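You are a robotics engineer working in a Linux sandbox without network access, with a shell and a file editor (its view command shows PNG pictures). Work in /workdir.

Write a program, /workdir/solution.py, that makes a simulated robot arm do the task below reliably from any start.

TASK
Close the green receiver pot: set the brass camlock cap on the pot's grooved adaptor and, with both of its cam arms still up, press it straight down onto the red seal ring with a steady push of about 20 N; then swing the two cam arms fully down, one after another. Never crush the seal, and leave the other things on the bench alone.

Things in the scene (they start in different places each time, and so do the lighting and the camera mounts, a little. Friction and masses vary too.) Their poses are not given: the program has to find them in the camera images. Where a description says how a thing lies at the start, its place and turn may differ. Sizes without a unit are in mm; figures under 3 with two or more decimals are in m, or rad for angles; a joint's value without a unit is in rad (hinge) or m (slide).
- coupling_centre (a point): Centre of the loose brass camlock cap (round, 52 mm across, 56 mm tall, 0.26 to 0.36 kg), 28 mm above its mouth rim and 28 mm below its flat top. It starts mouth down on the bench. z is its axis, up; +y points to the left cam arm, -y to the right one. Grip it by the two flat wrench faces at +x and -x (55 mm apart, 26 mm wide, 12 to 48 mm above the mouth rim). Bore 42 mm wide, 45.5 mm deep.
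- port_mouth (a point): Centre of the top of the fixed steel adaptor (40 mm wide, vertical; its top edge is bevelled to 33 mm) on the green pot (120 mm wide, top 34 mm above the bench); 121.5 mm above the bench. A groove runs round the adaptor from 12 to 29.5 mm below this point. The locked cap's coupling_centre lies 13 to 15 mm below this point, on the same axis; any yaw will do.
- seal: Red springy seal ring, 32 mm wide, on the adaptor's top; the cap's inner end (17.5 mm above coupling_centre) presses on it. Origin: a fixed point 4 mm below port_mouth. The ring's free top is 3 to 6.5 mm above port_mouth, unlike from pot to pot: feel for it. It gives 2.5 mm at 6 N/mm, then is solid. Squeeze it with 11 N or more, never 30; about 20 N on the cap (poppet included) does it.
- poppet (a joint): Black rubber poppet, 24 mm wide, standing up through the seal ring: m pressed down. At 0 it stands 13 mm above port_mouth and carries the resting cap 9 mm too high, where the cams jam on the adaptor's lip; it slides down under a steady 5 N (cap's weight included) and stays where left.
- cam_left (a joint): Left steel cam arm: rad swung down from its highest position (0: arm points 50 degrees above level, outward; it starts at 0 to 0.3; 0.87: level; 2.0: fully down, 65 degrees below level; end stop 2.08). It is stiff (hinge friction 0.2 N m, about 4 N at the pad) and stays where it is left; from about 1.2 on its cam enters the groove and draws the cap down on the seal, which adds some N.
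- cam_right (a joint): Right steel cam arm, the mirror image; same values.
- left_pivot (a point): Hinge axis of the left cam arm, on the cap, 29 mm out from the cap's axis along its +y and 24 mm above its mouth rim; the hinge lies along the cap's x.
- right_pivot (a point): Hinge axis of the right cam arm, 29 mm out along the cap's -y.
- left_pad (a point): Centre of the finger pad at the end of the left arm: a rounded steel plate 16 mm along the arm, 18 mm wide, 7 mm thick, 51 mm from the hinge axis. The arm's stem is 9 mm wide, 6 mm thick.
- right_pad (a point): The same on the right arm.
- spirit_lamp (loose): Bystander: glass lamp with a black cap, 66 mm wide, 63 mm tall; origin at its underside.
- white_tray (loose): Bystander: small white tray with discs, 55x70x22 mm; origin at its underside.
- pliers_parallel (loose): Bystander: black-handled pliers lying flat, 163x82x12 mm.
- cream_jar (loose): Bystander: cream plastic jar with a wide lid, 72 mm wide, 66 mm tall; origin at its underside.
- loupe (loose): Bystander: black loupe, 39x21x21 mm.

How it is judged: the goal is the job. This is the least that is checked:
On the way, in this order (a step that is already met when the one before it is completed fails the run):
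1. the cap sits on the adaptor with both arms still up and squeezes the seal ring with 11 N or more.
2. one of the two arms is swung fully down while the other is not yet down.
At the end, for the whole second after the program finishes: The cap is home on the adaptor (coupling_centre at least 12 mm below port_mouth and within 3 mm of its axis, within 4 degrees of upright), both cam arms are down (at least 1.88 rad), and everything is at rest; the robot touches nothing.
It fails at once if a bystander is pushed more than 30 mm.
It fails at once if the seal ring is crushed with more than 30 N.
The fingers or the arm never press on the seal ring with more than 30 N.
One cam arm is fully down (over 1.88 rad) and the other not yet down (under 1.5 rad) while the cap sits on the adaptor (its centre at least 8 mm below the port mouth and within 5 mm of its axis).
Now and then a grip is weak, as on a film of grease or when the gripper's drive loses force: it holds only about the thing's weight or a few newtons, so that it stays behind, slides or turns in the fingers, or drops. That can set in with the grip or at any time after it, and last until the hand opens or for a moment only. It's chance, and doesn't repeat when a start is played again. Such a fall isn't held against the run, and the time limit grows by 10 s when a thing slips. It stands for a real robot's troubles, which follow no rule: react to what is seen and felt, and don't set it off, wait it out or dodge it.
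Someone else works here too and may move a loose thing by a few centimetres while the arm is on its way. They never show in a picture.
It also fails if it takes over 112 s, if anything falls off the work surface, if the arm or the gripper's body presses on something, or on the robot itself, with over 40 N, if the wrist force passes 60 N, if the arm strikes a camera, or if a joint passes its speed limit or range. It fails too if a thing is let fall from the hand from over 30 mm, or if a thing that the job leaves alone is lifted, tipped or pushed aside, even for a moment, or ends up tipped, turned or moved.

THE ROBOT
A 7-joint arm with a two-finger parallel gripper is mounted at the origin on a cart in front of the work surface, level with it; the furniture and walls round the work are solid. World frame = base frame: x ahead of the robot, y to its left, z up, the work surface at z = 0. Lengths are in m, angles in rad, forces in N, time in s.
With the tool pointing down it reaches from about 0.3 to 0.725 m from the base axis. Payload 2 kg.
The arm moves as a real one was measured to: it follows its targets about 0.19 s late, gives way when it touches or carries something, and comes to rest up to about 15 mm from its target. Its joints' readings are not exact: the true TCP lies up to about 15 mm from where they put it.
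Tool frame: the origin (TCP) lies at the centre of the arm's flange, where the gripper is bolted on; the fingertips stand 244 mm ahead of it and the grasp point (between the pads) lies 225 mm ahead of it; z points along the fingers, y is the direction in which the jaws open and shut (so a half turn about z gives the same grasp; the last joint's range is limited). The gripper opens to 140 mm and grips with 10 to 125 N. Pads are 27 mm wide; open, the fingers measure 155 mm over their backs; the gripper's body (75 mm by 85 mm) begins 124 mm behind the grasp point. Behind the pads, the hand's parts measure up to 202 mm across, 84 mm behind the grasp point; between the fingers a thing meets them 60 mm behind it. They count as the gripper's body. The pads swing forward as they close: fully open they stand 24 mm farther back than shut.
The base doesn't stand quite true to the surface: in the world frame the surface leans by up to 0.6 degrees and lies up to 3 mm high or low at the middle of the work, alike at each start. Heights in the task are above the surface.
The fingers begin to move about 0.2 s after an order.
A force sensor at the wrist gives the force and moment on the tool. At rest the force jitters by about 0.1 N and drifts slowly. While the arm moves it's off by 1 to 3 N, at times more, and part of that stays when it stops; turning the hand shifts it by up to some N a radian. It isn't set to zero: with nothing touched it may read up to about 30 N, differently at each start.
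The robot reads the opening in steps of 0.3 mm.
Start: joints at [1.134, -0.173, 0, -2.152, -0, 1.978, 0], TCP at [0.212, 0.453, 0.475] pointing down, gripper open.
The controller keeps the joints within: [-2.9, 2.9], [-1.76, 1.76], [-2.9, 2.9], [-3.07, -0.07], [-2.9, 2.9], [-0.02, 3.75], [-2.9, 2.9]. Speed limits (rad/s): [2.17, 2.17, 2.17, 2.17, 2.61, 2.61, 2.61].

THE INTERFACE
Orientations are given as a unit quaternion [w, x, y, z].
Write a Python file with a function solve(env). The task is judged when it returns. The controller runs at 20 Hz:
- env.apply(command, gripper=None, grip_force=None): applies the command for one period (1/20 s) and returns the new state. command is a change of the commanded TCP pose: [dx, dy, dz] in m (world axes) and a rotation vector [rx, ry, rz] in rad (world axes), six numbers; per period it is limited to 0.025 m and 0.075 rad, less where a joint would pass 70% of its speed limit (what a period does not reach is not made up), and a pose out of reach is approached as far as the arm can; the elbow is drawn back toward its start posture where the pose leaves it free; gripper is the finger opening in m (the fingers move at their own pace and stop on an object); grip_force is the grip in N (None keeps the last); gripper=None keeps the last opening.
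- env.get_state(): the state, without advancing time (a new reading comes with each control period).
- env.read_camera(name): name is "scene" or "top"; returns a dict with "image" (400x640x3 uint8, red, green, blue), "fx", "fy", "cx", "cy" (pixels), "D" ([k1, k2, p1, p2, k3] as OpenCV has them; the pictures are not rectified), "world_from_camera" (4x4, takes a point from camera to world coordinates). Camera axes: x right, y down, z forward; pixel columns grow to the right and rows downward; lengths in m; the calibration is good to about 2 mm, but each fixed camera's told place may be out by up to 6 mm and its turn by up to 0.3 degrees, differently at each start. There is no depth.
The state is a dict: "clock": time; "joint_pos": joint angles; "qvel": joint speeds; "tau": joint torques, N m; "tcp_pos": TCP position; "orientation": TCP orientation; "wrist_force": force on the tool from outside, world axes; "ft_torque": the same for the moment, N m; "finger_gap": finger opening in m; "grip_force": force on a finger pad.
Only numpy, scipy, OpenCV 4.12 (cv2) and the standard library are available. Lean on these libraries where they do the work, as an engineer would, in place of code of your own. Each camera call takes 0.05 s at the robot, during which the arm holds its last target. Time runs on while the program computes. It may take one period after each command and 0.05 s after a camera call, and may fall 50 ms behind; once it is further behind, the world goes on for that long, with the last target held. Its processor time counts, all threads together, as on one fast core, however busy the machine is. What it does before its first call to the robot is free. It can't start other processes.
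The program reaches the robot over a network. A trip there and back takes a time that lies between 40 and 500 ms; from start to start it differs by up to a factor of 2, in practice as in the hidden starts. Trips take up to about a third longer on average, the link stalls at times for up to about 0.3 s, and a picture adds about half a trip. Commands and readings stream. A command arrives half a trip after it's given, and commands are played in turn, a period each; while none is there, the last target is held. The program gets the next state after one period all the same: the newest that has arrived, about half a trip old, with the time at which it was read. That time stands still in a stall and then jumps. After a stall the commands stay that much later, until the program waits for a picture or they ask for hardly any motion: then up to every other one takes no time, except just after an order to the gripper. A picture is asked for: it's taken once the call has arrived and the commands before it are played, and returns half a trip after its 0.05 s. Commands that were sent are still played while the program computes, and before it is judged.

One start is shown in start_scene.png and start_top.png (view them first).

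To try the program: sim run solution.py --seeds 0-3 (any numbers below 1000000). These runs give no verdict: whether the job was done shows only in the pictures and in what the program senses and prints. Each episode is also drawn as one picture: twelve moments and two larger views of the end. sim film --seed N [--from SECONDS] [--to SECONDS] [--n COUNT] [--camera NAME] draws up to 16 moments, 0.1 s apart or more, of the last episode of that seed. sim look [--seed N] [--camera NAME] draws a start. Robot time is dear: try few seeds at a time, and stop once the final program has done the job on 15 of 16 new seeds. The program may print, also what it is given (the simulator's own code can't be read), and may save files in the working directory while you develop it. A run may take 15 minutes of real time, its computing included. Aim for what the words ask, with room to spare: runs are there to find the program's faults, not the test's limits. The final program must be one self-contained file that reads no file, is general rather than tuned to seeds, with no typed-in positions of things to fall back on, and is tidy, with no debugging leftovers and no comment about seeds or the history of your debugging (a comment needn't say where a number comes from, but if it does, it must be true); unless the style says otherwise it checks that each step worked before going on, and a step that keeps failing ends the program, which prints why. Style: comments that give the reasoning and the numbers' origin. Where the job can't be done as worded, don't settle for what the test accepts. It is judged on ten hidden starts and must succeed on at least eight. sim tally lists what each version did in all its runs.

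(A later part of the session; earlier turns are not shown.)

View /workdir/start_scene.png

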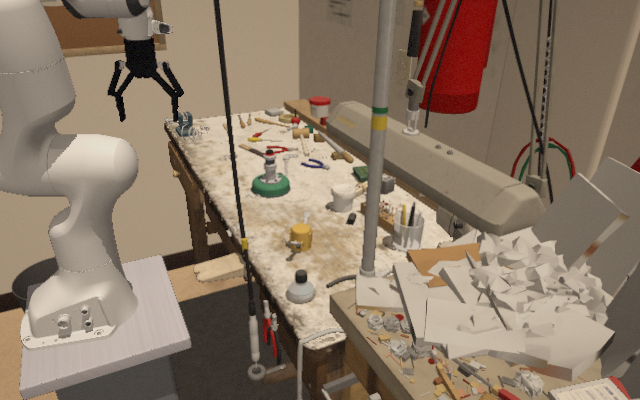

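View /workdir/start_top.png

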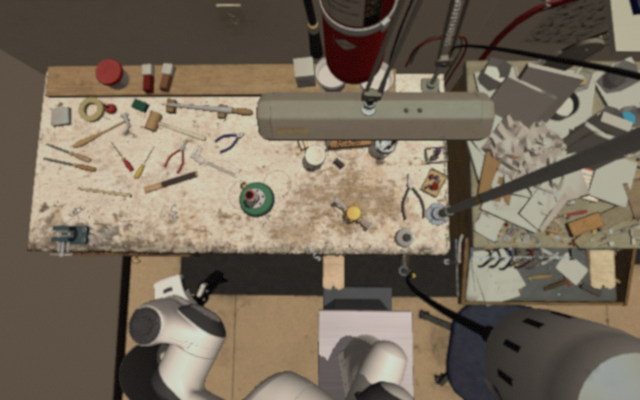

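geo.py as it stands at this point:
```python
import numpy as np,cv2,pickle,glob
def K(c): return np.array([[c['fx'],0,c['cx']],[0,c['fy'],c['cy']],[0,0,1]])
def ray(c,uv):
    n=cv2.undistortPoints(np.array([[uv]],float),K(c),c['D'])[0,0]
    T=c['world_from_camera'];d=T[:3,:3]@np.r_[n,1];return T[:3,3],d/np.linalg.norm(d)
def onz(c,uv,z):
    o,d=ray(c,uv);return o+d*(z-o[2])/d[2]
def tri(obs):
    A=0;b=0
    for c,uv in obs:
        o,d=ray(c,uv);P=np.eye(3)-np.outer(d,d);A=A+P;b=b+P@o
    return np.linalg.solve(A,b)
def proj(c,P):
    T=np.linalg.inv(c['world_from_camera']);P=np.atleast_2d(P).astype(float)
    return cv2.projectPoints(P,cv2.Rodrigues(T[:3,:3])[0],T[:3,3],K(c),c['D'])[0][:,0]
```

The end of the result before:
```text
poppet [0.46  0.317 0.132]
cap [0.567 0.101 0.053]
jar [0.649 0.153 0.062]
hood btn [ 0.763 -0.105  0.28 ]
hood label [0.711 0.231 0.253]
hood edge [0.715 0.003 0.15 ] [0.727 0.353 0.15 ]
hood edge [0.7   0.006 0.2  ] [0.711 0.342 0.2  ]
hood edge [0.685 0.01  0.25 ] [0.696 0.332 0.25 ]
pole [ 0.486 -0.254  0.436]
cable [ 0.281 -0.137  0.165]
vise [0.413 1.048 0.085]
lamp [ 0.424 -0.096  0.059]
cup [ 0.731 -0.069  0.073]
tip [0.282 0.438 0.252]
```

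```bash
cd /workdir; cat > probe2.py <<'E'
import numpy as np, pickle, time
from scipy.spatial.transform import Rotation as Rot
def down(yaw): return Rot.from_euler('z',yaw)*Rot.from_euler('x',np.pi)
class A:
    def __init__(s,env):
        s.env=env;s.s=env.get_state();s.p=s.s['tcp_pos'].copy();s.R=s.rot();s.log=[];s.pics=[];s.tag=''
    def rot(s): return Rot.from_quat(s.s['orientation'],scalar_first=True)
    def step(s,p,R,g=None):
        s.s=s.env.apply(np.r_[p-s.p,(R*s.R.inv()).as_rotvec()],g);s.p=p.copy();s.R=R
        s.log.append(dict(s.s,cp=s.p,cR=R.as_matrix(),tag=s.tag))
    def hold(s,t,g=None):
        for i in range(int(t*20)): s.step(s.p,s.R,g)
    def move(s,tip,R,T,g=None):
        p=np.array(tip)-R.apply([0,0,.244]);p0=s.p;R0=s.R;w=(R*R0.inv()).as_rotvec();n=int(T*20)
        for i in range(1,n+1):
            u=.5-.5*np.cos(np.pi*i/n);s.step(p0+u*(p-p0),Rot.from_rotvec(u*w)*R0,g)
    def snap(s):
        a=s.env.read_camera('scene');b=s.env.read_camera('top');s.pics.append((a,b,s.env.get_state()))
def solve(env):
    a=A(env);a.snap()
    a.move([.42,.40,.22],down(1.3),2,.08);a.hold(1.5);a.snap()
    a.move([.48,.12,.19],down(1.1),2);a.hold(1.5);a.snap()
    a.move([.48,.12,.12],down(1.1),1);a.hold(1.5);a.snap()
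    a.move([.48,.12,.12],down(-.4),2);a.hold(1.5);a.snap()
    a.move([.48,.12,.12],down(1.1),2,0);a.hold(1.5);a.snap()
    a.tag='steps'
    p=np.array([.48,.12,.12])
    for ax in range(3):
        for d in (.004,.008,.012,.008,0,-.008,0):
            q=p.copy();q[ax]+=d;a.move(q,down(1.1),.1);a.hold(.7)
    a.tag='down'
    a.move([.47,.10,.035],down(1.1),1.5);a.hold(1);a.snap()
    f0=a.s['wrist_force'].copy();a.tag='touch'
    for i in range(250):
        a.step(a.p-[0,0,.0004],a.R)
        if a.s['wrist_force'][2]-f0[2]>18:break
    a.hold(1.5);a.snap();a.tag='up'
    for i in range(60): a.step(a.p+[0,0,.0005],a.R)
    a.hold(1)
    pickle.dump((a.log,a.pics),open('data/p2_%d.pkl'%int(time.time()*1000),'wb'))
E
sim run probe2.py --seeds 2; ls data pics
```

```text
seed 2: ran (56.25 s)
  peaks (forces smoothed over 0.04 s; joint_speed as a share of its limit): {'wrist_N': 21.34, 'joint_speed': 0.44}; upsets: ['coupling was moved 19 mm at 9.9 s']
seed 2 drawn, picture: /workdir/pics/film_5_2.png
1 run
data:
p2_1799221787234.pkl
start_1799221532871.pkl
start_1799221532911.pkl
start_1799221533148.pkl
start_1799221533255.pkl

pics:
film_5_2.png
look_1.png
look_2.png
look_3.png
look_4.png
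look_5.png
look_6.png
look_7.png
look_8.png
look_9.png
```

```bash
cd /workdir; python3 -c "import matplotlib" ; cat > an2.py <<'E'
from geo import *
from scipy.spatial.transform import Rotation as Rot
import sys
np.set_printoptions(precision=1,suppress=True,linewidth=200)
log,pics=pickle.load(open(sorted(glob.glob('data/p2*'))[-1],'rb'))
def tip(s): return s['tcp_pos']+Rot.from_quat(s['orientation'],scalar_first=True).apply([0,0,.244])
f0=log[0]['wrist_force']
for i,s in enumerate(log):
    if i%4: continue
    ct=s['cp']+s['cR']@[0,0,.244]
    er=(Rot.from_quat(s['orientation'],scalar_first=True)*Rot.from_matrix(s['cR']).inv()).as_rotvec()
    print(i,s['tag'],'%.2f'%s['clock'],ct*1e3,tip(s)*1e3,(tip(s)-ct)*1e3,er*1e3,s['wrist_force']-f0,'%.1f'%(s['finger_gap']*1e3))
rows=[]
for a,b,s in pics:
    r=[]
    for c in (a,b):
        im=c['image'][:,:,::-1].copy();u=proj(c,tip(s))[0];x0,y0=int(u[0])-60,max(0,int(u[1])-90)
        z=cv2.resize(im[y0:y0+120,x0:x0+120],None,fx=4,fy=4,interpolation=cv2.INTER_CUBIC)
        R=Rot.from_quat(s['orientation'],scalar_first=True)
        for sg in(-1,1):
            v=(proj(c,tip(s)+R.apply([0,sg*s['finger_gap']/2,0]))[0]-[x0,y0]+.5)*4
            cv2.circle(z,tuple(v.astype(int)),3,(0,0,255),-1)
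        r.append(z)
    rows.append(np.vstack(r))
cv2.imwrite('/tmp/z.png',np.vstack([np.hstack(rows[:4]),np.hstack(rows[4:8])]))
E
python3 an2.py
```

View /tmp/z.png

View /workdir/pics/film_5_2.png

```text
0  0.67 [212.1 453.4 231.8] [211.8 453.5 231.8] [-0.3  0.1  0. ] [-0.   0.  -0.3] [0. 0. 0.] 140.0
4  0.87 [219.7 451.4 231.4] [211.8 453.5 231.8] [-7.9  2.   0.4] [ 0.1 -0.  -6.3] [-0.1 -0.2  0.1] 140.0
8  1.07 [236.8 447.1 230.4] [212.3 453.2 231.8] [-24.5   6.2   1.4] [  0.3   0.1 -20.9] [-0.2 -0.2  0.4] 132.1
12  1.27 [261.5 440.7 229. ] [218.  450.5 231.8] [-43.5   9.8   2.8] [  1.1   1.5 -41.2] [-1.4 -0.1  0.2] 82.5
16  1.47 [291.6 433.  227.3] [233.4 442.9 230.7] [-58.2  10.    3.4] [  1.    5.2 -54.7] [ 0.1  0.1 -1.1] 79.9
20  1.67 [324.1 424.6 225.5] [257.2 434.6 229.5] [-66.9  10.    4.1] [  1.9   9.  -63.1] [-1.4  0.2 -0.6] 79.9
24  1.86 [355.7 416.5 223.7] [285.3 426.7 228.2] [-70.5  10.2   4.6] [  3.   10.9 -66.9] [-0.  -0.5 -0.6] 79.9
28  2.07 [383.5 409.4 222.1] [318.9 417.7 226.4] [-64.6   8.3   4.3] [  3.4  10.1 -62.7] [ 0.8 -0.8 -1.1] 79.9
32  2.27 [404.7 403.9 220.9] [350.5 409.5 224.4] [-54.1   5.6   3.6] [  2.8   6.3 -54.9] [ 1.  -0.4 -0.2] 79.9
36  2.47 [417.1 400.7 220.2] [378.7 402.8 222.6] [-38.4   2.1   2.5] [  1.5   0.6 -41.7] [-0.2 -0.6 -0.6] 79.9
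40  2.67 [420. 400. 220.] [401.5 397.8 221. ] [-18.5  -2.2   1. ] [ -0.2  -5.3 -25.9] [-0.8 -0.1 -0.4] 79.9
44  2.87 [420. 400. 220.] [415.9 395.3 219.6] [-4.1 -4.7 -0.4] [ -1.7  -9.3 -15. ] [-0.3  0.1  0. ] 79.9
48  3.06 [420. 400. 220.] [420.8 395.  219. ] [ 0.8 -5.  -1. ] [ -2.3 -10.9 -11.7] [-0.1 -0.5  0.1] 79.9
52  3.27 [420. 400. 220.] [420.7 396.1 219.2] [ 0.7 -3.9 -0.8] [ -1.5 -11.2  -9.8] [-0.1 -0.3  0.1] 79.9
56  3.46 [420. 400. 220.] [420.4 396.5 219.3] [ 0.4 -3.5 -0.7] [ -1.  -11.   -9.1] [ 0.4 -0.4  0.2] 79.9
60  3.67 [420. 400. 220.] [420.5 396.5 219.3] [ 0.5 -3.5 -0.7] [ -0.7 -10.5  -9.3] [ 0.5 -0.4  0.5] 79.9
64  3.86 [420. 400. 220.] [420.4 396.6 219.2] [ 0.4 -3.4 -0.8] [ -0.3 -10.2  -9.3] [ 0.3 -0.5  0.6] 79.9
68  4.06 [420. 400. 220.] [420.3 396.7 219.2] [ 0.3 -3.3 -0.8] [-0.  -9.9 -9.1] [ 0.5 -0.3  0.4] 79.9
72  5.00 [420.8 396.1 219.6] [420.2 396.8 219.2] [-0.6  0.7 -0.4] [ 0.7 -9.2 -6.2] [ 0.5 -0.1  0.6] 79.9
76  5.20 [424.4 379.4 217.8] [420.2 396.8 219.2] [-4.2 17.4  1.4] [ 0.6 -9.2  5.7] [0.5 0.1 0.3] 79.9
80  5.40 [430.5 350.9 214.7] [422.4 394.5 219.2] [-8.1 43.6  4.5] [ 0.5 -9.1 21.5] [-0.7  1.1  0.4] 79.9
84  5.60 [438.5 313.6 210.7] [430.  382.8 217.2] [-8.5 69.2  6.4] [-2.7 -5.6 35.9] [-0.4  2.   0.7] 79.9
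88  5.80 [447.6 271.  206.2] [437.1 355.  212. ] [-10.5  84.    5.9] [-11.    7.2  44.9] [ 0.5  0.6 -0.5] 79.9
92  6.00 [457.  227.3 201.5] [444.8 316.5 209. ] [-12.2  89.2   7.5] [-11.6  17.3  47.2] [-0.3 -0.4 -0.2] 79.9
96  6.20 [465.7 186.9 197.2] [453.6 273.6 205.3] [-12.1  86.7   8.1] [-6.5 21.1 43.8] [ 0.7  0.8 -0.6] 79.9
100  6.40 [472.8 153.5 193.6] [462.3 229.  200.7] [-10.6  75.4   7.1] [-4.3 21.9 35.9] [-0.9 -0.9 -0.6] 79.9
104  6.60 [477.7 130.7 191.1] [469.7 188.  196.3] [-8.  57.4  5.2] [-2.3 21.9 23.4] [-0.6 -2.2 -0.6] 79.9
108  6.79 [479.9 120.4 190. ] [475.4 156.1 192.9] [-4.5 35.7  2.9] [-0.3 21.7  8.2] [ 1.2  0.3 -0.2] 79.9
112  7.00 [480. 120. 190.] [479.5 132.8 190.3] [-0.5 12.8  0.3] [ 1.4 21.5 -8.1] [ 0.9 -0.9  0.1] 79.9
116  7.20 [480. 120. 190.] [481.3 122.6 189.1] [ 1.3  2.6 -0.9] [  2.2  21.6 -15.1] [-0.1 -0.7  0.3] 79.9
120  7.40 [480. 120. 190.] [481.4 121.5 188.9] [ 1.4  1.5 -1.1] [  1.1  21.1 -14.9] [-0.6 -0.   0.2] 79.9
124  7.60 [480. 120. 190.] [481.3 122.2 189.1] [ 1.3  2.2 -0.9] [ -0.8  20.3 -12.9] [-0.5  0.1  0.3] 79.9
128  7.80 [480. 120. 190.] [481.4 121.7 189.2] [ 1.4  1.7 -0.8] [ -2.5  19.6 -12.9] [-0.6 -0.1  0.1] 79.9
132  8.00 [480. 120. 190.] [481.5 121.  189.2] [ 1.5  1.  -0.8] [ -4.2  19.  -12.6] [-0.2 -0.3  0.2] 79.9
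136  8.20 [480. 120. 190.] [481.5 120.6 189.3] [ 1.5  0.6 -0.7] [ -5.7  18.5 -12.1] [-0.2 -0.2  0.3] 79.9
140  9.12 [480.  120.  189.6] [481.7 119.4 189.4] [ 1.7 -0.6 -0.2] [ -9.5  17.2 -10.9] [ 0.2 -0.5 -0. ] 79.9
144  9.33 [480.  120.  179.7] [481.7 119.4 189.4] [ 1.7 -0.6  9.7] [ -9.5  17.2 -10.9] [-0.1 -0.4 -0.2] 79.9
148  9.53 [480.  120.  160.5] [481.9 119.4 188.7] [ 1.9 -0.6 28.2] [ -9.4  15.8 -10.6] [ 0.1 -0.7  0.3] 79.9
152  9.73 [480.  120.  139.1] [481.5 119.1 181.2] [ 1.5 -0.9 42.1] [-8.6  9.9 -9.9] [ 0.4 -1.   0.2] 79.9
156  9.93 [480.  120.  123.8] [480.2 118.4 164.8] [ 0.2 -1.6 41. ] [-8.8  5.4 -9. ] [-1.1 -1.4  0.3] 79.9
160  10.13 [480. 120. 120.] [479.5 117.4 141.9] [-0.5 -2.6 21.9] [-12.1   5.5  -7.7] [ 0.  -1.2 -0.1] 79.9
164  10.33 [480. 120. 120.] [479.  116.6 125.6] [-1.  -3.4  5.6] [-15.7   8.4  -6.8] [ 0.3 -0.5 -0.8] 79.9
168  10.53 [480. 120. 120.] [479.  116.2 121.2] [-1.  -3.8  1.2] [-17.4  10.3  -6.6] [-0.2 -0.3 -0.3] 79.9
172  10.72 [480. 120. 120.] [479.2 116.1 121.3] [-0.8 -3.9  1.3] [-17.7   9.6  -6.5] [ 0.1 -0.  -0.1] 79.9
176  10.93 [480. 120. 120.] [479.3 116.  121.3] [-0.7 -4.   1.3] [-18.1   9.4  -6.3] [-0.2 -0.4 -0.1] 79.9
180  11.13 [480. 120. 120.] [479.3 115.9 121.3] [-0.7 -4.1  1.3] [-18.4   9.3  -6.2] [ 0.1 -0.5 -0.1] 79.9
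184  11.33 [480. 120. 120.] [479.3 115.8 121.4] [-0.7 -4.2  1.4] [-18.8   9.2  -6. ] [-0.2 -0.2 -0.2] 79.9
188  11.53 [480. 120. 120.] [479.4 115.7 121.4] [-0.6 -4.3  1.4] [-19.1   9.1  -5.9] [-0.  -0.5 -0.1] 79.9
192  12.46 [480. 120. 120.] [479.4 115.5 121.4] [-0.6 -4.5  1.4] [-19.6   9.1  15. ] [ 0.4 -0.5  0. ] 79.9
196  12.66 [480. 120. 120.] [479.4 115.5 121.4] [-0.6 -4.5  1.4] [-19.1  10.  104.7] [ 0.1 -0.5  0.2] 79.9
200  12.86 [480. 120. 120.] [479.4 115.4 121.4] [-0.6 -4.6  1.4] [-15.   11.8 244.8] [-0.1  0.3  0.4] 79.9
204  13.06 [480. 120. 120.] [479.5 114.8 121.4] [-0.5 -5.2  1.4] [-13.   12.8 361.7] [ 0.3 -0.4  0.2] 79.9
208  13.26 [480. 120. 120.] [479.5 115.1 121.4] [-0.5 -4.9  1.4] [-12.5  13.3 441.7] [-0.1  1.7  0.5] 79.9
212  13.46 [480. 120. 120.] [479.4 115.3 121.4] [-0.6 -4.7  1.4] [-12.5  13.6 479.7] [-0.2 -0.9  0.8] 79.9
216  13.65 [480. 120. 120.] [479.5 115.3 121.4] [-0.5 -4.7  1.4] [-12.6  13.6 482.1] [ 0.1 -1.   0.9] 79.9
220  13.86 [480. 120. 120.] [479.5 115.3 121.5] [-0.5 -4.7  1.5] [-13.   13.2 426.5] [-0.4 -1.3 -1.1] 79.9
224  14.06 [480. 120. 120.] [479.5 115.2 121.5] [-0.5 -4.8  1.5] [-13.6  12.5 337.7] [-0.6 -0.8  0.6] 79.9
228  14.26 [480. 120. 120.] [479.5 115.2 121.5] [-0.5 -4.8  1.5] [-14.4  11.6 215.2] [-1.  -0.2  0.2] 79.9
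232  14.46 [480. 120. 120.] [479.5 115.2 121.5] [-0.5 -4.8  1.5] [-15.1  10.7  93.7] [-1.1 -0.2 -0.2] 79.9
236  14.66 [480. 120. 120.] [479.5 115.1 121.5] [-0.5 -4.9  1.5] [-15.3  10.3  35.5] [-0.6  0.3  0.6] 79.9
240  14.86 [480. 120. 120.] [479.5 115.2 121.5] [-0.5 -4.8  1.5] [-15.1  10.3  22.9] [-1.2 -0.2 -0. ] 79.9
244  15.06 [480. 120. 120.] [479.5 115.2 121.5] [-0.5 -4.8  1.5] [-15.   10.3  20.7] [-1.1 -0.4  0. ] 79.9
248  15.25 [480. 120. 120.] [479.5 115.2 121.5] [-0.5 -4.8  1.5] [-15.   10.3  20.3] [-1.  -0.3 -0.2] 79.9
252  15.46 [480. 120. 120.] [479.5 115.2 121.5] [-0.5 -4.8  1.5] [-15.   10.3  20.2] [-1.1 -0.2 -0.1] 79.9
256  15.66 [480. 120. 120.] [479.5 115.2 121.5] [-0.5 -4.8  1.5] [-15.   10.3  20.2] [-1.1 -0.4 -0. ] 79.9
260  16.58 [480. 120. 120.] [479.5 115.2 121.5] [-0.5 -4.8  1.5] [-15.   10.3  17.8] [-1.1 -0.3  0.1] 79.9
264  16.77 [480. 120. 120.] [479.5 115.2 121.5] [-0.5 -4.8  1.5] [-15.3   9.8 -36.9] [-1.  -0.3 -0. ] 79.9
268  16.98 [480. 120. 120.] [479.5 115.2 121.5] [-0.5 -4.8  1.5] [ -15.9    8.9 -159.5] [-1.1 -0.2 -0.2] 73.9
272  17.18 [480. 120. 120.] [479.4 115.5 121.5] [-0.6 -4.5  1.5] [ -16.5    7.8 -299.4] [-2.1 -0.9 -0.2] 24.3
276  17.38 [480. 120. 120.] [479.4 115.5 121.5] [-0.6 -4.5  1.5] [ -17.     6.9 -401.3] [-1.5  0.5  0.4] 0.0
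280  17.58 [480. 120. 120.] [479.4 115.5 121.5] [-0.6 -4.5  1.5] [ -17.2    6.4 -462.9] [ 0.2 -0.7  0.5] 0.0
284  17.78 [480. 120. 120.] [479.4 115.5 121.5] [-0.6 -4.5  1.5] [ -17.3    6.3 -479.7] [-1.6 -0.4 -0.5] 0.0
288  17.98 [480. 120. 120.] [479.4 115.5 121.5] [-0.6 -4.5  1.5] [ -17.1    6.6 -450.3] [-0.9  0.2  0.9] 0.0
292  18.18 [480. 120. 120.] [479.4 115.6 121.5] [-0.6 -4.4  1.5] [ -16.4    7.3 -377.6] [ 0.9 -1.3  0.4] 0.0
296  18.38 [480. 120. 120.] [479.4 115.7 121.5] [-0.6 -4.3  1.5] [ -15.7    8.3 -268.8] [ 0.6 -1.1  0.2] 0.0
300  18.58 [480. 120. 120.] [479.3 115.8 121.5] [-0.7 -4.2  1.5] [ -14.9    9.4 -136.8] [-0.1  0.5 -0.2] 0.0
304  18.78 [480. 120. 120.] [479.3 115.8 121.5] [-0.7 -4.2  1.5] [-14.4  10.  -44.9] [0.4 0.6 0.2] 0.0
308  18.97 [480. 120. 120.] [479.3 115.8 121.5] [-0.7 -4.2  1.5] [-14.2  10.2 -16.5] [ 0.   0.5 -0. ] 0.0
312  19.18 [480. 120. 120.] [479.3 115.8 121.5] [-0.7 -4.2  1.5] [-14.2  10.3 -10.3] [-0.3  0.2 -0. ] 0.0
316  19.38 [480. 120. 120.] [479.3 115.8 121.5] [-0.7 -4.2  1.5] [-14.2  10.3  -9.4] [-0.1  0.1 -0.1] 0.0
320  19.58 [480. 120. 120.] [479.3 115.8 121.5] [-0.7 -4.2  1.5] [-14.2  10.3  -9.2] [-0.3  0.3  0. ] 0.0
324  19.78 [480. 120. 120.] [479.3 115.8 121.5] [-0.7 -4.2  1.5] [-14.2  10.3  -9.1] [-0.3  0.2  0. ] 0.0
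328  19.98 [480. 120. 120.] [479.3 115.8 121.5] [-0.7 -4.2  1.5] [-14.2  10.3  -9.1] [-0.2  0.3  0. ] 0.0
332 steps 21.07 [484. 120. 120.] [479.3 115.8 121.5] [-4.7 -4.2  1.5] [-14.2  10.3  -8.9] [-0.2  0.2  0.1] 0.0
336 steps 21.27 [484. 120. 120.] [479.4 115.8 121.5] [-4.6 -4.2  1.5] [-14.1  10.1  -8.8] [-0.4  0.2 -0.1] 0.0
340 steps 21.47 [484. 120. 120.] [480.1 116.  121.6] [-3.9 -4.   1.6] [-13.6   8.2  -8.2] [-0.2  0.1 -0.2] 0.0
344 steps 21.67 [484. 120. 120.] [480.1 116.  121.7] [-3.9 -4.   1.7] [-13.6   8.   -8. ] [-0.3  0.2  0.3] 0.0
348 steps 21.87 [488. 120. 120.] [480.1 116.  121.7] [-7.9 -4.   1.7] [-13.6   8.   -8. ] [-0.   0.1 -0.1] 0.0
352 steps 22.06 [488. 120. 120.] [480.2 116.  121.6] [-7.8 -4.   1.6] [-13.5   7.8  -7.9] [ 0.2 -0.1 -0.2] 0.0
356 steps 22.27 [488. 120. 120.] [481.5 116.3 121.3] [-6.5 -3.7  1.3] [-13.3   6.7  -7.3] [-0.   0.1  0.2] 0.0
360 steps 22.47 [488. 120. 120.] [482.  116.5 120.9] [-6.  -3.5  0.9] [-13.4   7.1  -7.1] [ 0.1 -0.1 -0.2] 0.0
364 steps 22.66 [492. 120. 120.] [482.1 116.5 120.8] [-9.9 -3.5  0.8] [-13.4   7.1  -7.1] [-0.  -0.2 -0. ] 0.0
368 steps 22.87 [492. 120. 120.] [482.3 116.5 120.9] [-9.7 -3.5  0.9] [-13.4   6.9  -7. ] [-0.3 -0.3  0.1] 0.0
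372 steps 23.07 [492. 120. 120.] [485.4 116.6 121.4] [-6.6 -3.4  1.4] [-13.    5.   -6.9] [-0.3  0.1  0.1] 0.0
376 steps 23.27 [492. 120. 120.] [486.5 116.4 120.9] [-5.5 -3.6  0.9] [-13.2   5.5  -7.1] [-0.1 -0.2  0.3] 0.0
380 steps 23.47 [488. 120. 120.] [486.6 116.4 120.7] [-1.4 -3.6  0.7] [-13.3   5.8  -7.1] [-0.4 -0.2  0.3] 0.0
384 steps 23.67 [488. 120. 120.] [486.6 116.4 120.7] [-1.4 -3.6  0.7] [-13.3   5.7  -7.1] [-0.5 -0.1  0.5] 0.0
388 steps 23.87 [488. 120. 120.] [486.6 116.4 120.7] [-1.4 -3.6  0.7] [-13.3   5.7  -7.1] [-0.4 -0.2  0.5] 0.0
392 steps 24.07 [488. 120. 120.] [486.6 116.4 120.7] [-1.4 -3.6  0.7] [-13.3   5.7  -7.1] [-0.5 -0.2  0.3] 0.0
396 steps 24.24 [480. 120. 120.] [486.6 116.4 120.7] [ 6.6 -3.6  0.7] [-13.3   5.7  -7. ] [-0.4 -0.   0.6] 0.0
400 steps 24.47 [480. 120. 120.] [486.5 116.6 120.7] [ 6.5 -3.4  0.7] [-13.3   5.7  -6.7] [-0.2 -0.5  0.6] 0.0
404 steps 24.66 [480. 120. 120.] [484.7 117.3 119.4] [ 4.7 -2.7 -0.6] [-14.2   8.7  -4.3] [ 0.  -0.5  0.4] 0.0
408 steps 24.87 [480. 120. 120.] [483.5 117.5 118.5] [ 3.5 -2.5 -1.5] [-14.8  10.7  -3.4] [-0.4 -0.6  0.3] 0.0
412 steps 25.07 [472. 120. 120.] [483.5 117.5 118.5] [11.5 -2.5 -1.5] [-14.8  10.7  -3.4] [-0.4 -0.5  0.4] 0.0
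416 steps 25.27 [472. 120. 120.] [483.4 117.5 118.4] [11.4 -2.5 -1.6] [-14.8  10.8  -3.3] [ 0.2 -0.4  0.4] 0.0
420 steps 25.47 [472. 120. 120.] [478.2 117.4 117.2] [ 6.2 -2.6 -2.8] [-15.8  14.8  -1. ] [-1.1 -0.1  0. ] 0.0
424 steps 25.67 [472. 120. 120.] [475.7 117.2 117.8] [ 3.7 -2.8 -2.2] [-15.7  14.6  -0. ] [-0.1 -0.3  0.5] 0.0
428 steps 25.87 [480. 120. 120.] [475.5 117.2 118.2] [-4.5 -2.8 -1.8] [-15.5  14.   -0. ] [ 0.2 -0.3  0.2] 0.0
432 steps 26.06 [480. 120. 120.] [475.4 117.2 118.2] [-4.6 -2.8 -1.8] [-15.6  14.1  -0. ] [ 0.  -0.1  0.1] 0.0
436 steps 26.27 [480. 120. 120.] [476.5 116.7 118.4] [-3.5 -3.3 -1.6] [-14.9  11.4  -1.4] [-0.5 -0.5 -0. ] 0.0
440 steps 26.47 [480. 120. 120.] [476.8 116.4 118.4] [-3.2 -3.6 -1.6] [-14.7  11.   -2.2] [-0.3 -0.4  0.1] 0.0
444 steps 26.67 [480. 124. 120.] [476.8 116.4 118.4] [-3.2 -7.6 -1.6] [-14.7  11.   -2.2] [-0.3 -0.7  0. ] 0.0
448 steps 26.87 [480. 124. 120.] [476.8 116.4 118.4] [-3.2 -7.6 -1.6] [-14.7  11.   -2.2] [-0.2 -0.7 -0.2] 0.0
452 steps 27.07 [480. 124. 120.] [476.6 118.  118.5] [-3.4 -6.  -1.5] [-14.8  10.3   1.2] [-0.3  0.1 -0.3] 0.0
456 steps 27.27 [480. 124. 120.] [476.4 118.7 118.5] [-3.6 -5.3 -1.5] [-14.9  10.2   2.6] [-0.3 -0.4 -0.1] 0.0
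460 steps 27.46 [480. 128. 120.] [476.4 118.7 118.5] [-3.6 -9.3 -1.5] [-14.9  10.3   2.6] [-0.3 -0.4  0. ] 0.0
464 steps 27.67 [480. 128. 120.] [476.4 118.7 118.5] [-3.6 -9.3 -1.5] [-14.9  10.2   2.6] [-0.1 -0.6  0. ] 0.0
468 steps 27.87 [480. 128. 120.] [476.4 120.8 118.9] [-3.6 -7.2 -1.1] [-15.    9.3   6.9] [-0.5 -0.2 -0.1] 0.0
472 steps 28.06 [480. 128. 120.] [476.4 121.5 119. ] [-3.6 -6.5 -1. ] [-15.    8.9   8.3] [-0.2 -0.3 -0. ] 0.0
476 steps 28.27 [480. 132. 120.] [476.4 121.5 119. ] [ -3.6 -10.5  -1. ] [-15.    8.9   8.3] [-0.3 -0.1  0.1] 0.0
480 steps 28.47 [480. 132. 120.] [476.4 121.5 119. ] [ -3.6 -10.5  -1. ] [-15.    8.9   8.4] [-0.1 -0.6 -0.2] 0.0
484 steps 28.67 [480. 132. 120.] [476.5 123.5 119.5] [-3.5 -8.5 -0.5] [-15.1   7.8  12.3] [ 0.5 -0.4  0.1] 0.0
488 steps 28.86 [480. 132. 120.] [476.5 124.2 119.6] [-3.5 -7.8 -0.4] [-15.1   7.4  13.7] [ 0.3 -0.6  0.3] 0.0
492 steps 29.06 [480. 128. 120.] [476.5 124.2 119.6] [-3.5 -3.8 -0.4] [-15.1   7.4  13.7] [ 0.2 -0.4  0.2] 0.0
496 steps 29.27 [480. 128. 120.] [476.5 124.2 119.6] [-3.5 -3.8 -0.4] [-15.1   7.4  13.7] [ 0.2 -0.6  0.4] 0.0
500 steps 29.47 [480. 128. 120.] [476.5 124.2 119.6] [-3.5 -3.8 -0.4] [-15.1   7.4  13.7] [ 0.2 -0.6  0.5] 0.0
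504 steps 29.66 [480. 128. 120.] [476.5 124.2 119.6] [-3.5 -3.8 -0.4] [-15.1   7.4  13.7] [ 0.2 -0.6  0.4] 0.0
508 steps 29.86 [480. 120. 120.] [476.5 124.2 119.6] [-3.5  4.2 -0.4] [-15.1   7.4  13.7] [ 0.2 -0.6  0.2] 0.0
512 steps 30.07 [480. 120. 120.] [476.5 124.  119.6] [-3.5  4.  -0.4] [-15.    7.4  13.4] [ 0.4 -0.1 -0. ] 0.0
516 steps 30.27 [480. 120. 120.] [477.8 119.2 119.6] [-2.2 -0.8 -0.4] [-14.5   7.6   3. ] [-0.2 -0.5  0.3] 0.0
520 steps 30.47 [480. 120. 120.] [478.2 117.4 119.6] [-1.8 -2.6 -0.4] [-14.4   7.6  -0.9] [-0.2 -0.   0.3] 0.0
524 steps 30.67 [480. 112. 120.] [478.2 117.4 119.6] [-1.8  5.4 -0.4] [-14.4   7.7  -0.9] [-0.2 -0.1  0.3] 0.0
528 steps 30.86 [480. 112. 120.] [478.2 117.3 119.6] [-1.8  5.3 -0.4] [-14.4   7.7  -0.9] [-0.4  0.1  0.3] 0.0
532 steps 31.07 [480. 112. 120.] [479.4 112.4 119.6] [-0.6  0.4 -0.4] [-14.    7.9  -5.2] [ 0.2 -0.3 -0.5] 0.0
536 steps 31.27 [480. 112. 120.] [479.9 110.2 119.6] [-0.1 -1.8 -0.4] [-13.9   7.9  -6.7] [ 0.2 -0.3 -0.1] 0.0
540 steps 31.47 [480. 120. 120.] [479.9 110.2 119.6] [-0.1 -9.8 -0.4] [-13.9   7.9  -6.7] [ 0.1 -0.2 -0. ] 0.0
544 steps 31.67 [480. 120. 120.] [479.9 110.2 119.6] [-0.1 -9.8 -0.4] [-13.9   7.9  -6.7] [ 0.  -0.4  0.1] 0.0
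548 steps 31.87 [480. 120. 120.] [479.3 112.7 119.6] [-0.7 -7.3 -0.4] [-14.3   7.8  -1.2] [-0.   0.2 -0.3] 0.0
552 steps 32.07 [480. 120. 120.] [479.1 113.8 119.6] [-0.9 -6.2 -0.4] [-14.5   7.7   1. ] [-0.2 -0.1 -0.1] 0.0
556 steps 32.26 [480. 120. 124.] [479.1 113.8 119.6] [-0.9 -6.2 -4.4] [-14.5   7.7   1. ] [-0.4  0.1 -0.1] 0.0
560 steps 32.47 [480. 120. 124.] [479.1 113.8 119.6] [-0.9 -6.2 -4.4] [-14.5   7.7   1. ] [-0.4 -0.  -0.2] 0.0
564 steps 32.67 [480. 120. 124.] [479.5 113.9 120. ] [-0.5 -6.1 -4. ] [-14.3   6.9   1. ] [-0.4 -0.2 -0. ] 0.0
568 steps 32.86 [480. 120. 124.] [479.8 113.9 120.2] [-0.2 -6.1 -3.8] [-14.2   6.5   1. ] [-0.4 -0.1  0.1] 0.0
572 steps 33.07 [480. 120. 128.] [479.8 113.9 120.2] [-0.2 -6.1 -7.8] [-14.1   6.5   1. ] [-0.3 -0.1  0.1] 0.0
576 steps 33.27 [480. 120. 128.] [480.  114.  120.4] [-0.  -6.  -7.6] [-14.    6.1   1. ] [-0.4 -0.3 -0.1] 0.0
580 steps 33.47 [480. 120. 128.] [482.2 114.5 122.4] [ 2.2 -5.5 -5.6] [-12.9   1.5   1. ] [ 0.1 -0.1  0.3] 0.0
584 steps 33.67 [480. 120. 128.] [482.6 114.6 123. ] [ 2.6 -5.4 -5. ] [-12.7   0.4   1. ] [-0.4  0.2  0. ] 0.0
588 steps 33.86 [480. 120. 132.] [482.6 114.6 123. ] [ 2.6 -5.4 -9. ] [-12.7   0.4   1. ] [-0.4 -0.   0.1] 0.0
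592 steps 34.07 [480. 120. 132.] [482.7 114.7 123.1] [ 2.7 -5.3 -8.9] [-12.6   0.1   1. ] [-0.2  0.   0.3] 0.0
596 steps 34.27 [480. 120. 132.] [484.5 115.1 125.7] [ 4.5 -4.9 -6.3] [-11.3  -5.2   1. ] [ 0.6 -0.4 -0. ] 0.0
600 steps 34.47 [480. 120. 132.] [485.  115.2 126.7] [ 5.  -4.8 -5.3] [-10.8  -7.1   1. ] [ 0.2 -0.1 -0. ] 0.0
604 steps 34.67 [480. 120. 128.] [485.  115.2 126.7] [ 5.  -4.8 -1.3] [-10.8  -7.1   0.9] [ 0.  -0.1 -0.2] 0.0
608 steps 34.87 [480. 120. 128.] [485.  115.2 126.7] [ 5.  -4.8 -1.3] [-10.8  -7.1   1. ] [ 0.  -0.2 -0.1] 0.0
612 steps 35.07 [480. 120. 128.] [485.  115.2 126.7] [ 5.  -4.8 -1.3] [-10.8  -7.1   1. ] [ 0.  -0.1 -0.2] 0.0
616 steps 35.27 [480. 120. 128.] [485.  115.2 126.7] [ 5.  -4.8 -1.3] [-10.8  -7.1   1. ] [-0.1 -0.2 -0.1] 0.0
620 steps 35.47 [480. 120. 120.] [485.  115.2 126.7] [ 5.  -4.8  6.7] [-10.8  -7.1   0.9] [-0.  -0.2 -0.3] 0.0
624 steps 35.66 [480. 120. 120.] [484.9 115.2 126.7] [ 4.9 -4.8  6.7] [-10.8  -7.1   0.9] [-0.2 -0.1 -0.1] 0.0
628 steps 35.87 [480. 120. 120.] [482.6 114.6 123.7] [ 2.6 -5.4  3.7] [-12.3  -0.9   1. ] [0.4 0.3 0. ] 0.0
632 steps 36.07 [480. 120. 120.] [481.9 114.5 122.3] [ 1.9 -5.5  2.3] [-13.    1.9   1. ] [-0.4 -0.1  0.2] 0.0
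636 steps 36.27 [480. 120. 112.] [481.9 114.5 122.3] [ 1.9 -5.5 10.3] [-13.   2.   1.] [-0.1 -0.2  0.1] 0.0
640 steps 36.47 [480. 120. 112.] [481.7 114.4 122. ] [ 1.7 -5.6 10. ] [-13.2   2.4   1. ] [-0.  -0.3  0.4] 0.0
644 steps 36.67 [480. 120. 112.] [480.  114.  116.7] [ 0.  -6.   4.7] [-14.3   7.2   1.1] [ 0.1 -0.5  0.5] 0.0
648 steps 36.86 [480. 120. 112.] [479.6 113.9 114.3] [-0.4 -6.1  2.3] [-14.9   9.8   1.2] [ 0.1 -0.2 -0.1] 0.0
652 steps 37.07 [480. 120. 120.] [479.7 114.  114.3] [-0.3 -6.  -5.7] [-14.9   9.7   1.2] [0.2 0.1 0.1] 0.0
656 steps 37.27 [480. 120. 120.] [479.7 114.  114.3] [-0.3 -6.  -5.7] [-14.9   9.6   1.2] [ 0.3 -0.3  0. ] 0.0
660 steps 37.47 [480. 120. 120.] [480.2 114.1 114.9] [ 0.2 -5.9 -5.1] [-14.5   8.4   1.2] [ 0.1 -0.  -0.2] 0.0
664 steps 37.67 [480. 120. 120.] [480.5 114.2 115.3] [ 0.5 -5.8 -4.7] [-14.4   7.6   1.2] [ 0.  -0.   0.5] 0.0
668 down 37.87 [479.8 119.5 117.9] [480.5 114.2 115.3] [ 0.7 -5.4 -2.6] [-14.3   7.6   1.2] [ 0.2 -0.1  0.2] 0.0
672 down 38.07 [478.7 117.4 109.1] [480.5 114.1 115.3] [ 1.7 -3.3  6.2] [-14.4   7.6   1.2] [ 0.2 -0.4  0.3] 0.0
676 down 38.27 [477.  114.1  94.8] [480.5 114.2 115.3] [ 3.4  0.1 20.5] [-14.4   7.6   1.2] [ 0.  -0.1  0.3] 0.0
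680 down 38.46 [475.  110.   77.5] [479.6 114.  112.6] [ 4.6  4.  35.1] [-14.1   6.8   1.3] [ 0.4 -0.4  0.3] 0.0
684 down 38.67 [473.  105.9  60.2] [477.1 112.9  99.2] [ 4.1  7.  39. ] [-13.2   4.9   0.5] [-0.   0.5 -0.6] 0.0
688 down 38.86 [471.3 102.6  45.9] [474.6 109.6  81.7] [ 3.3  7.  35.8] [-12.8   5.7  -3.8] [-0.4  0.  -0.5] 0.0
692 down 39.06 [470.2 100.5  37.1] [472.4 105.3  63.9] [ 2.2  4.8 26.8] [-12.6   6.7  -5.2] [-1.  -1.5  0.3] 0.0
696 down 39.27 [470. 100.  35.] [470.4 101.7  48.7] [ 0.4  1.7 13.7] [-12.7   8.   -5.3] [-0.5  0.3 -1. ] 0.0
700 down 39.46 [470. 100.  35.] [469.2  99.8  39.8] [-0.8 -0.2  4.8] [-12.9   9.6  -5.1] [ 0.5 -0.7 -0.4] 0.0
704 down 39.67 [470. 100.  35.] [468.9  99.2  37.1] [-1.1 -0.8  2.1] [-13.1  10.7  -5.1] [-0.2 -0.6 -0.4] 0.0
708 down 39.87 [470. 100.  35.] [469.   99.2  37.1] [-1.  -0.8  2.1] [-13.   10.3  -5.1] [-0.2 -0.5 -0.3] 0.0
712 down 40.07 [470. 100.  35.] [469.1  99.1  37.1] [-0.9 -0.9  2.1] [-13.   10.3  -5.2] [-0.3 -0.5  0. ] 0.0
716 touch 41.00 [470.  100.   34.6] [469.1  98.8  37.1] [-0.9 -1.2  2.5] [-13.   10.3  -5.5] [-0.1 -0.4 -0.1] 0.0
720 touch 41.20 [470. 100.  33.] [469.1  98.8  37.1] [-0.9 -1.2  4.1] [-13.   10.3  -5.5] [-0.2 -0.4 -0.3] 0.0
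724 touch 41.40 [470.  100.   31.4] [469.3  98.8  37.1] [-0.7 -1.2  5.7] [-12.9   9.8  -5.5] [-0.2 -0.2 -0. ] 0.0
728 touch 41.60 [470.  100.   29.8] [469.5  98.8  36.4] [-0.5 -1.2  6.6] [-12.7   9.1  -5.6] [-0.  -0.2 -0.1] 0.0
732 touch 41.79 [470.  100.   28.2] [469.4  98.7  34.8] [-0.6 -1.3  6.6] [-12.7   9.1  -5.7] [-0.3 -0.1 -0.5] 0.0
736 touch 42.00 [470.  100.   26.6] [469.4  98.6  33. ] [-0.6 -1.4  6.4] [-12.7   9.2  -5.7] [-0.5 -0.   0.2] 0.0
740 touch 42.20 [470. 100.  25.] [469.5  98.6  31.4] [-0.5 -1.4  6.4] [-12.7   9.2  -5.8] [-0.  -0.2  0. ] 0.0
744 touch 42.40 [470.  100.   23.4] [469.5  98.5  29.8] [-0.5 -1.5  6.4] [-12.7   9.2  -5.8] [-0.  -0.4  0.5] 0.0
748 touch 42.59 [470.  100.   21.8] [469.5  98.4  28.3] [-0.5 -1.6  6.5] [-12.7   9.2  -5.9] [ 0.  -0.4  0.6] 0.0
752 touch 42.80 [470.  100.   20.2] [469.5  98.4  26.6] [-0.5 -1.6  6.4] [-12.7   9.2  -5.9] [-0.2  0.1  0.2] 0.0
756 touch 43.00 [470.  100.   18.6] [469.6  98.3  25. ] [-0.4 -1.7  6.4] [-12.7   9.2  -6. ] [-0.3 -0.6  0.2] 0.0
760 touch 43.20 [470. 100.  17.] [469.6  98.3  23.4] [-0.4 -1.7  6.4] [-12.7   9.2  -6. ] [-0.4 -0.3  0.3] 0.0
764 touch 43.40 [470.  100.   15.4] [469.6  98.2  21.8] [-0.4 -1.8  6.4] [-12.7   9.2  -6. ] [ 0.  -0.3  0.1] 0.0
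768 touch 43.60 [470.  100.   13.8] [469.6  98.2  20.2] [-0.4 -1.8  6.4] [-12.7   9.2  -6.1] [ 0.  -0.2  0.3] 0.0
772 touch 43.80 [470.  100.   12.2] [469.6  98.2  18.6] [-0.4 -1.8  6.4] [-12.7   9.2  -6.1] [0.3 0.3 0.3] 0.0
776 touch 44.00 [470.  100.   10.6] [469.6  98.1  17. ] [-0.4 -1.9  6.4] [-12.6   9.2  -6.1] [ 0.  -0.7 -0. ] 0.0
780 touch 44.20 [470. 100.   9.] [469.7  98.1  15.4] [-0.3 -1.9  6.4] [-12.6   9.2  -6.2] [ 0.1 -0.5 -0.1] 0.0
784 touch 44.40 [470.  100.    7.4] [469.7  98.1  13.8] [-0.3 -1.9  6.4] [-12.6   9.2  -6.2] [-0.4 -0.1  0.1] 0.0
788 touch 44.60 [470.  100.    5.8] [469.7  98.1  12.2] [-0.3 -1.9  6.4] [-12.6   9.2  -6.2] [-0.1  0.   0. ] 0.0
792 touch 44.79 [470.  100.    4.2] [469.7  98.   10.7] [-0.3 -2.   6.5] [-12.6   9.2  -6.2] [-0.   0.2  0.3] 0.0
796 touch 45.00 [470.  100.    2.6] [469.7  98.    9. ] [-0.3 -2.   6.4] [-12.6   9.2  -6.3] [-0.4 -0.4 -0.1] 0.0
800 touch 45.19 [470. 100.   1.] [469.7  98.    7.5] [-0.3 -2.   6.5] [-12.6   9.2  -6.3] [-0.4 -0.2  0.2] 0.0
804 touch 45.40 [470.  100.   -0.6] [469.8  98.    5.8] [-0.2 -2.   6.4] [-12.6   9.2  -6.3] [-0.4  0.1  0.1] 0.0
808 touch 45.60 [470.  100.   -2.2] [469.8  98.    4.2] [-0.2 -2.   6.4] [-12.6   9.2  -6.3] [-0.2 -0.5 -0.2] 0.0
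812 touch 45.80 [470.  100.   -3.8] [469.8  98.    2.6] [-0.2 -2.   6.4] [-12.6   9.2  -6.3] [-0.6 -0.2 -0.1] 0.0
816 touch 46.00 [470.  100.   -5.4] [469.8  97.9   1. ] [-0.2 -2.1  6.4] [-12.6   9.2  -6.3] [ 0.  -0.4  0.3] 0.0
820 touch 46.20 [470. 100.  -7.] [469.8  97.9   0.2] [-0.2 -2.1  7.2] [-12.5   9.1  -6.2] [-0.7 -0.4  3.6] -0.0
824 touch 46.40 [470.  100.   -8.6] [469.8  97.9   0.2] [-0.2 -2.1  8.8] [-12.5   9.1  -6.1] [-1.1 -0.3  3.5] -0.0
828 touch 46.60 [470.  100.  -10.2] [469.9  97.9   0.2] [-0.1 -2.1 10.4] [-12.5   8.9  -6.1] [-1.2 -0.5  4.3] -0.0
832 touch 46.80 [470.  100.  -11.8] [469.9  97.9   0.1] [-0.1 -2.1 11.9] [-12.4   8.8  -6. ] [-1.8 -0.6  5.8] -0.0
836 touch 47.00 [470.  100.  -13.4] [469.9  97.9   0.1] [-0.1 -2.1 13.5] [-12.4   8.6  -5.9] [-2.1 -1.   7.3] -0.0
840 touch 47.19 [470. 100. -15.] [469.9  97.9   0.1] [-0.1 -2.1 15.1] [-12.4   8.5  -5.8] [-2.7 -1.   8.5] -0.0
844 touch 47.40 [470.  100.  -16.6] [469.9  97.9   0.1] [-0.1 -2.1 16.7] [-12.3   8.4  -5.7] [-3.1 -1.1 10.2] -0.0
848 touch 47.59 [470.  100.  -18.2] [469.9  97.9   0. ] [-0.1 -2.1 18.2] [-12.3   8.3  -5.6] [-3.7 -1.3 11.6] -0.0
852 touch 47.80 [470.  100.  -19.8] [469.9  97.9  -0. ] [-0.1 -2.1 19.8] [-12.3   8.1  -5.5] [-4.  -1.3 13.1] -0.0
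856 touch 48.00 [470.  100.  -21.4] [469.9  97.9  -0. ] [-0.1 -2.1 21.4] [-12.3   8.   -5.4] [-4.5 -1.4 14.5] -0.0
860 touch 48.20 [470. 100. -23.] [469.9  97.9  -0.1] [-0.1 -2.1 22.9] [-12.2   7.9  -5.3] [-5.  -1.4 15.7] -0.0
864 touch 48.40 [470.  100.  -24.6] [469.9  97.9  -0.1] [-0.1 -2.1 24.5] [-12.2   7.8  -5.2] [-5.2 -1.4 17.5] -0.0
868 touch 48.60 [470.  100.  -25.4] [469.9  97.9  -0.1] [-0.1 -2.1 25.3] [-12.2   7.7  -5.2] [-5.8 -1.6 18.5] -0.0
872 touch 48.80 [470.  100.  -25.4] [469.9  97.9  -0.1] [-0.1 -2.1 25.3] [-12.2   7.6  -5.1] [-6.1 -1.8 20.1] -0.0
876 touch 49.00 [470.  100.  -25.4] [469.9  97.9  -0.1] [-0.1 -2.1 25.3] [-12.2   7.6  -5.1] [-6.3 -1.5 20.2] -0.0
880 touch 49.20 [470.  100.  -25.4] [469.9  97.9  -0.1] [-0.1 -2.1 25.3] [-12.2   7.6  -5.1] [-6.3 -1.5 20.4] -0.0
884 touch 49.39 [470.  100.  -25.4] [469.9  97.9  -0.1] [-0.1 -2.1 25.3] [-12.2   7.6  -5.1] [-6.3 -1.7 20.3] -0.0
888 touch 49.60 [470.  100.  -25.4] [469.9  97.9  -0.1] [-0.1 -2.1 25.3] [-12.2   7.6  -5.1] [-6.2 -1.7 20.2] -0.0
892 touch 49.79 [470.  100.  -25.4] [469.9  97.9  -0.1] [-0.1 -2.1 25.3] [-12.2   7.6  -5.1] [-6.2 -1.7 20.2] -0.0
896 touch 50.00 [470.  100.  -25.4] [469.9  97.9  -0.1] [-0.1 -2.1 25.3] [-12.2   7.6  -5.1] [-6.3 -1.7 20.3] -0.0
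900 up 50.92 [470.  100.  -23.4] [469.9  97.9  -0.1] [-0.1 -2.1 23.3] [-12.2   7.6  -5.1] [-6.1 -1.8 20.3] -0.0
904 up 51.13 [470.  100.  -21.4] [469.9  97.9  -0.1] [-0.1 -2.1 21.3] [-12.2   7.6  -5.1] [-6.2 -1.8 20.2] -0.0
908 up 51.33 [470.  100.  -19.4] [469.9  97.9  -0.1] [-0.1 -2.1 19.3] [-12.1   7.6  -5.1] [-6.2 -1.6 19.4] -0.0
912 up 51.53 [470.  100.  -17.4] [469.9  97.9  -0.1] [-0.1 -2.1 17.3] [-12.1   7.5  -5.1] [-5.9 -1.5 17.9] -0.0
916 up 51.73 [470.  100.  -15.4] [469.9  97.9  -0.1] [-0.1 -2.1 15.3] [-12.1   7.5  -5.1] [-5.7 -1.4 16.8] -0.0
920 up 51.93 [470.  100.  -13.4] [470.   97.9  -0. ] [-0.  -2.1 13.4] [-12.1   7.4  -5.1] [-5.4 -1.3 15.4] -0.0
924 up 52.13 [470.  100.  -11.4] [470.   97.9   0. ] [-0.  -2.1 11.4] [-12.1   7.4  -5.1] [-5.1 -1.3 14.2] -0.0
928 up 52.33 [470.  100.   -9.4] [470.   97.9   0. ] [-0.  -2.1  9.4] [-12.1   7.3  -5.1] [-4.8 -1.  13.1] -0.0
932 up 52.53 [470.  100.   -7.4] [470.   97.9   0.1] [ 0.  -2.1  7.5] [-12.1   7.2  -5.1] [-4.7 -1.1 11.8] -0.0
936 up 52.73 [470.  100.   -5.4] [470.   97.9   0.1] [ 0.  -2.1  5.5] [-12.    7.2  -5.1] [-4.6 -1.1 10.5] -0.0
940 up 52.93 [470.  100.   -3.4] [470.   97.9   0.1] [ 0.  -2.1  3.5] [-12.    7.1  -5. ] [-4.5 -1.3  9.3] -0.0
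944 up 53.13 [470.  100.   -1.4] [470.1  97.9   0.2] [ 0.1 -2.1  1.6] [-12.    7.1  -5.1] [-3.9 -0.9  8.2] -0.0
948 up 53.33 [470.  100.    0.6] [470.1  97.9   0.2] [ 0.1 -2.1 -0.4] [-12.    7.   -5.1] [-3.8 -1.   6.8] -0.0
952 up 53.52 [470.  100.    2.6] [470.1  97.9   0.2] [ 0.1 -2.1 -2.4] [-12.    6.9  -5. ] [-3.7 -0.8  5.3] -0.0
956 up 53.73 [470.  100.    4.6] [470.1  98.    0.3] [ 0.1 -2.  -4.3] [-12.    6.9  -5. ] [-3.  -0.6  4.1] -0.0
960 up 53.92 [470.  100.    4.6] [470.1  98.    0.3] [ 0.1 -2.  -4.3] [-12.    6.8  -5. ] [-2.3 -0.6  2.7] -0.0
964 up 54.13 [470.  100.    4.6] [470.2  98.    0.3] [ 0.2 -2.  -4.3] [-11.9   6.7  -5.1] [-0.2 -0.3  0.4] -0.0
968 up 54.33 [470.  100.    4.6] [470.2  98.    0.3] [ 0.2 -2.  -4.3] [-11.9   6.7  -5. ] [-0.4 -0.4  0.4] -0.0
972 up 54.53 [470.  100.    4.6] [470.2  98.    0.3] [ 0.2 -2.  -4.3] [-11.9   6.7  -5.1] [-0.3 -0.3  0.3] -0.0
976 up 54.73 [470.  100.    4.6] [470.2  98.    0.3] [ 0.2 -2.  -4.3] [-11.9   6.7  -5. ] [-0.3 -0.3  0.2] -0.0
Traceback (most recent call last):
  File "<string>", line 1, in <module>
    import matplotlib
ModuleNotFoundError: No module named 'matplotlib'
```

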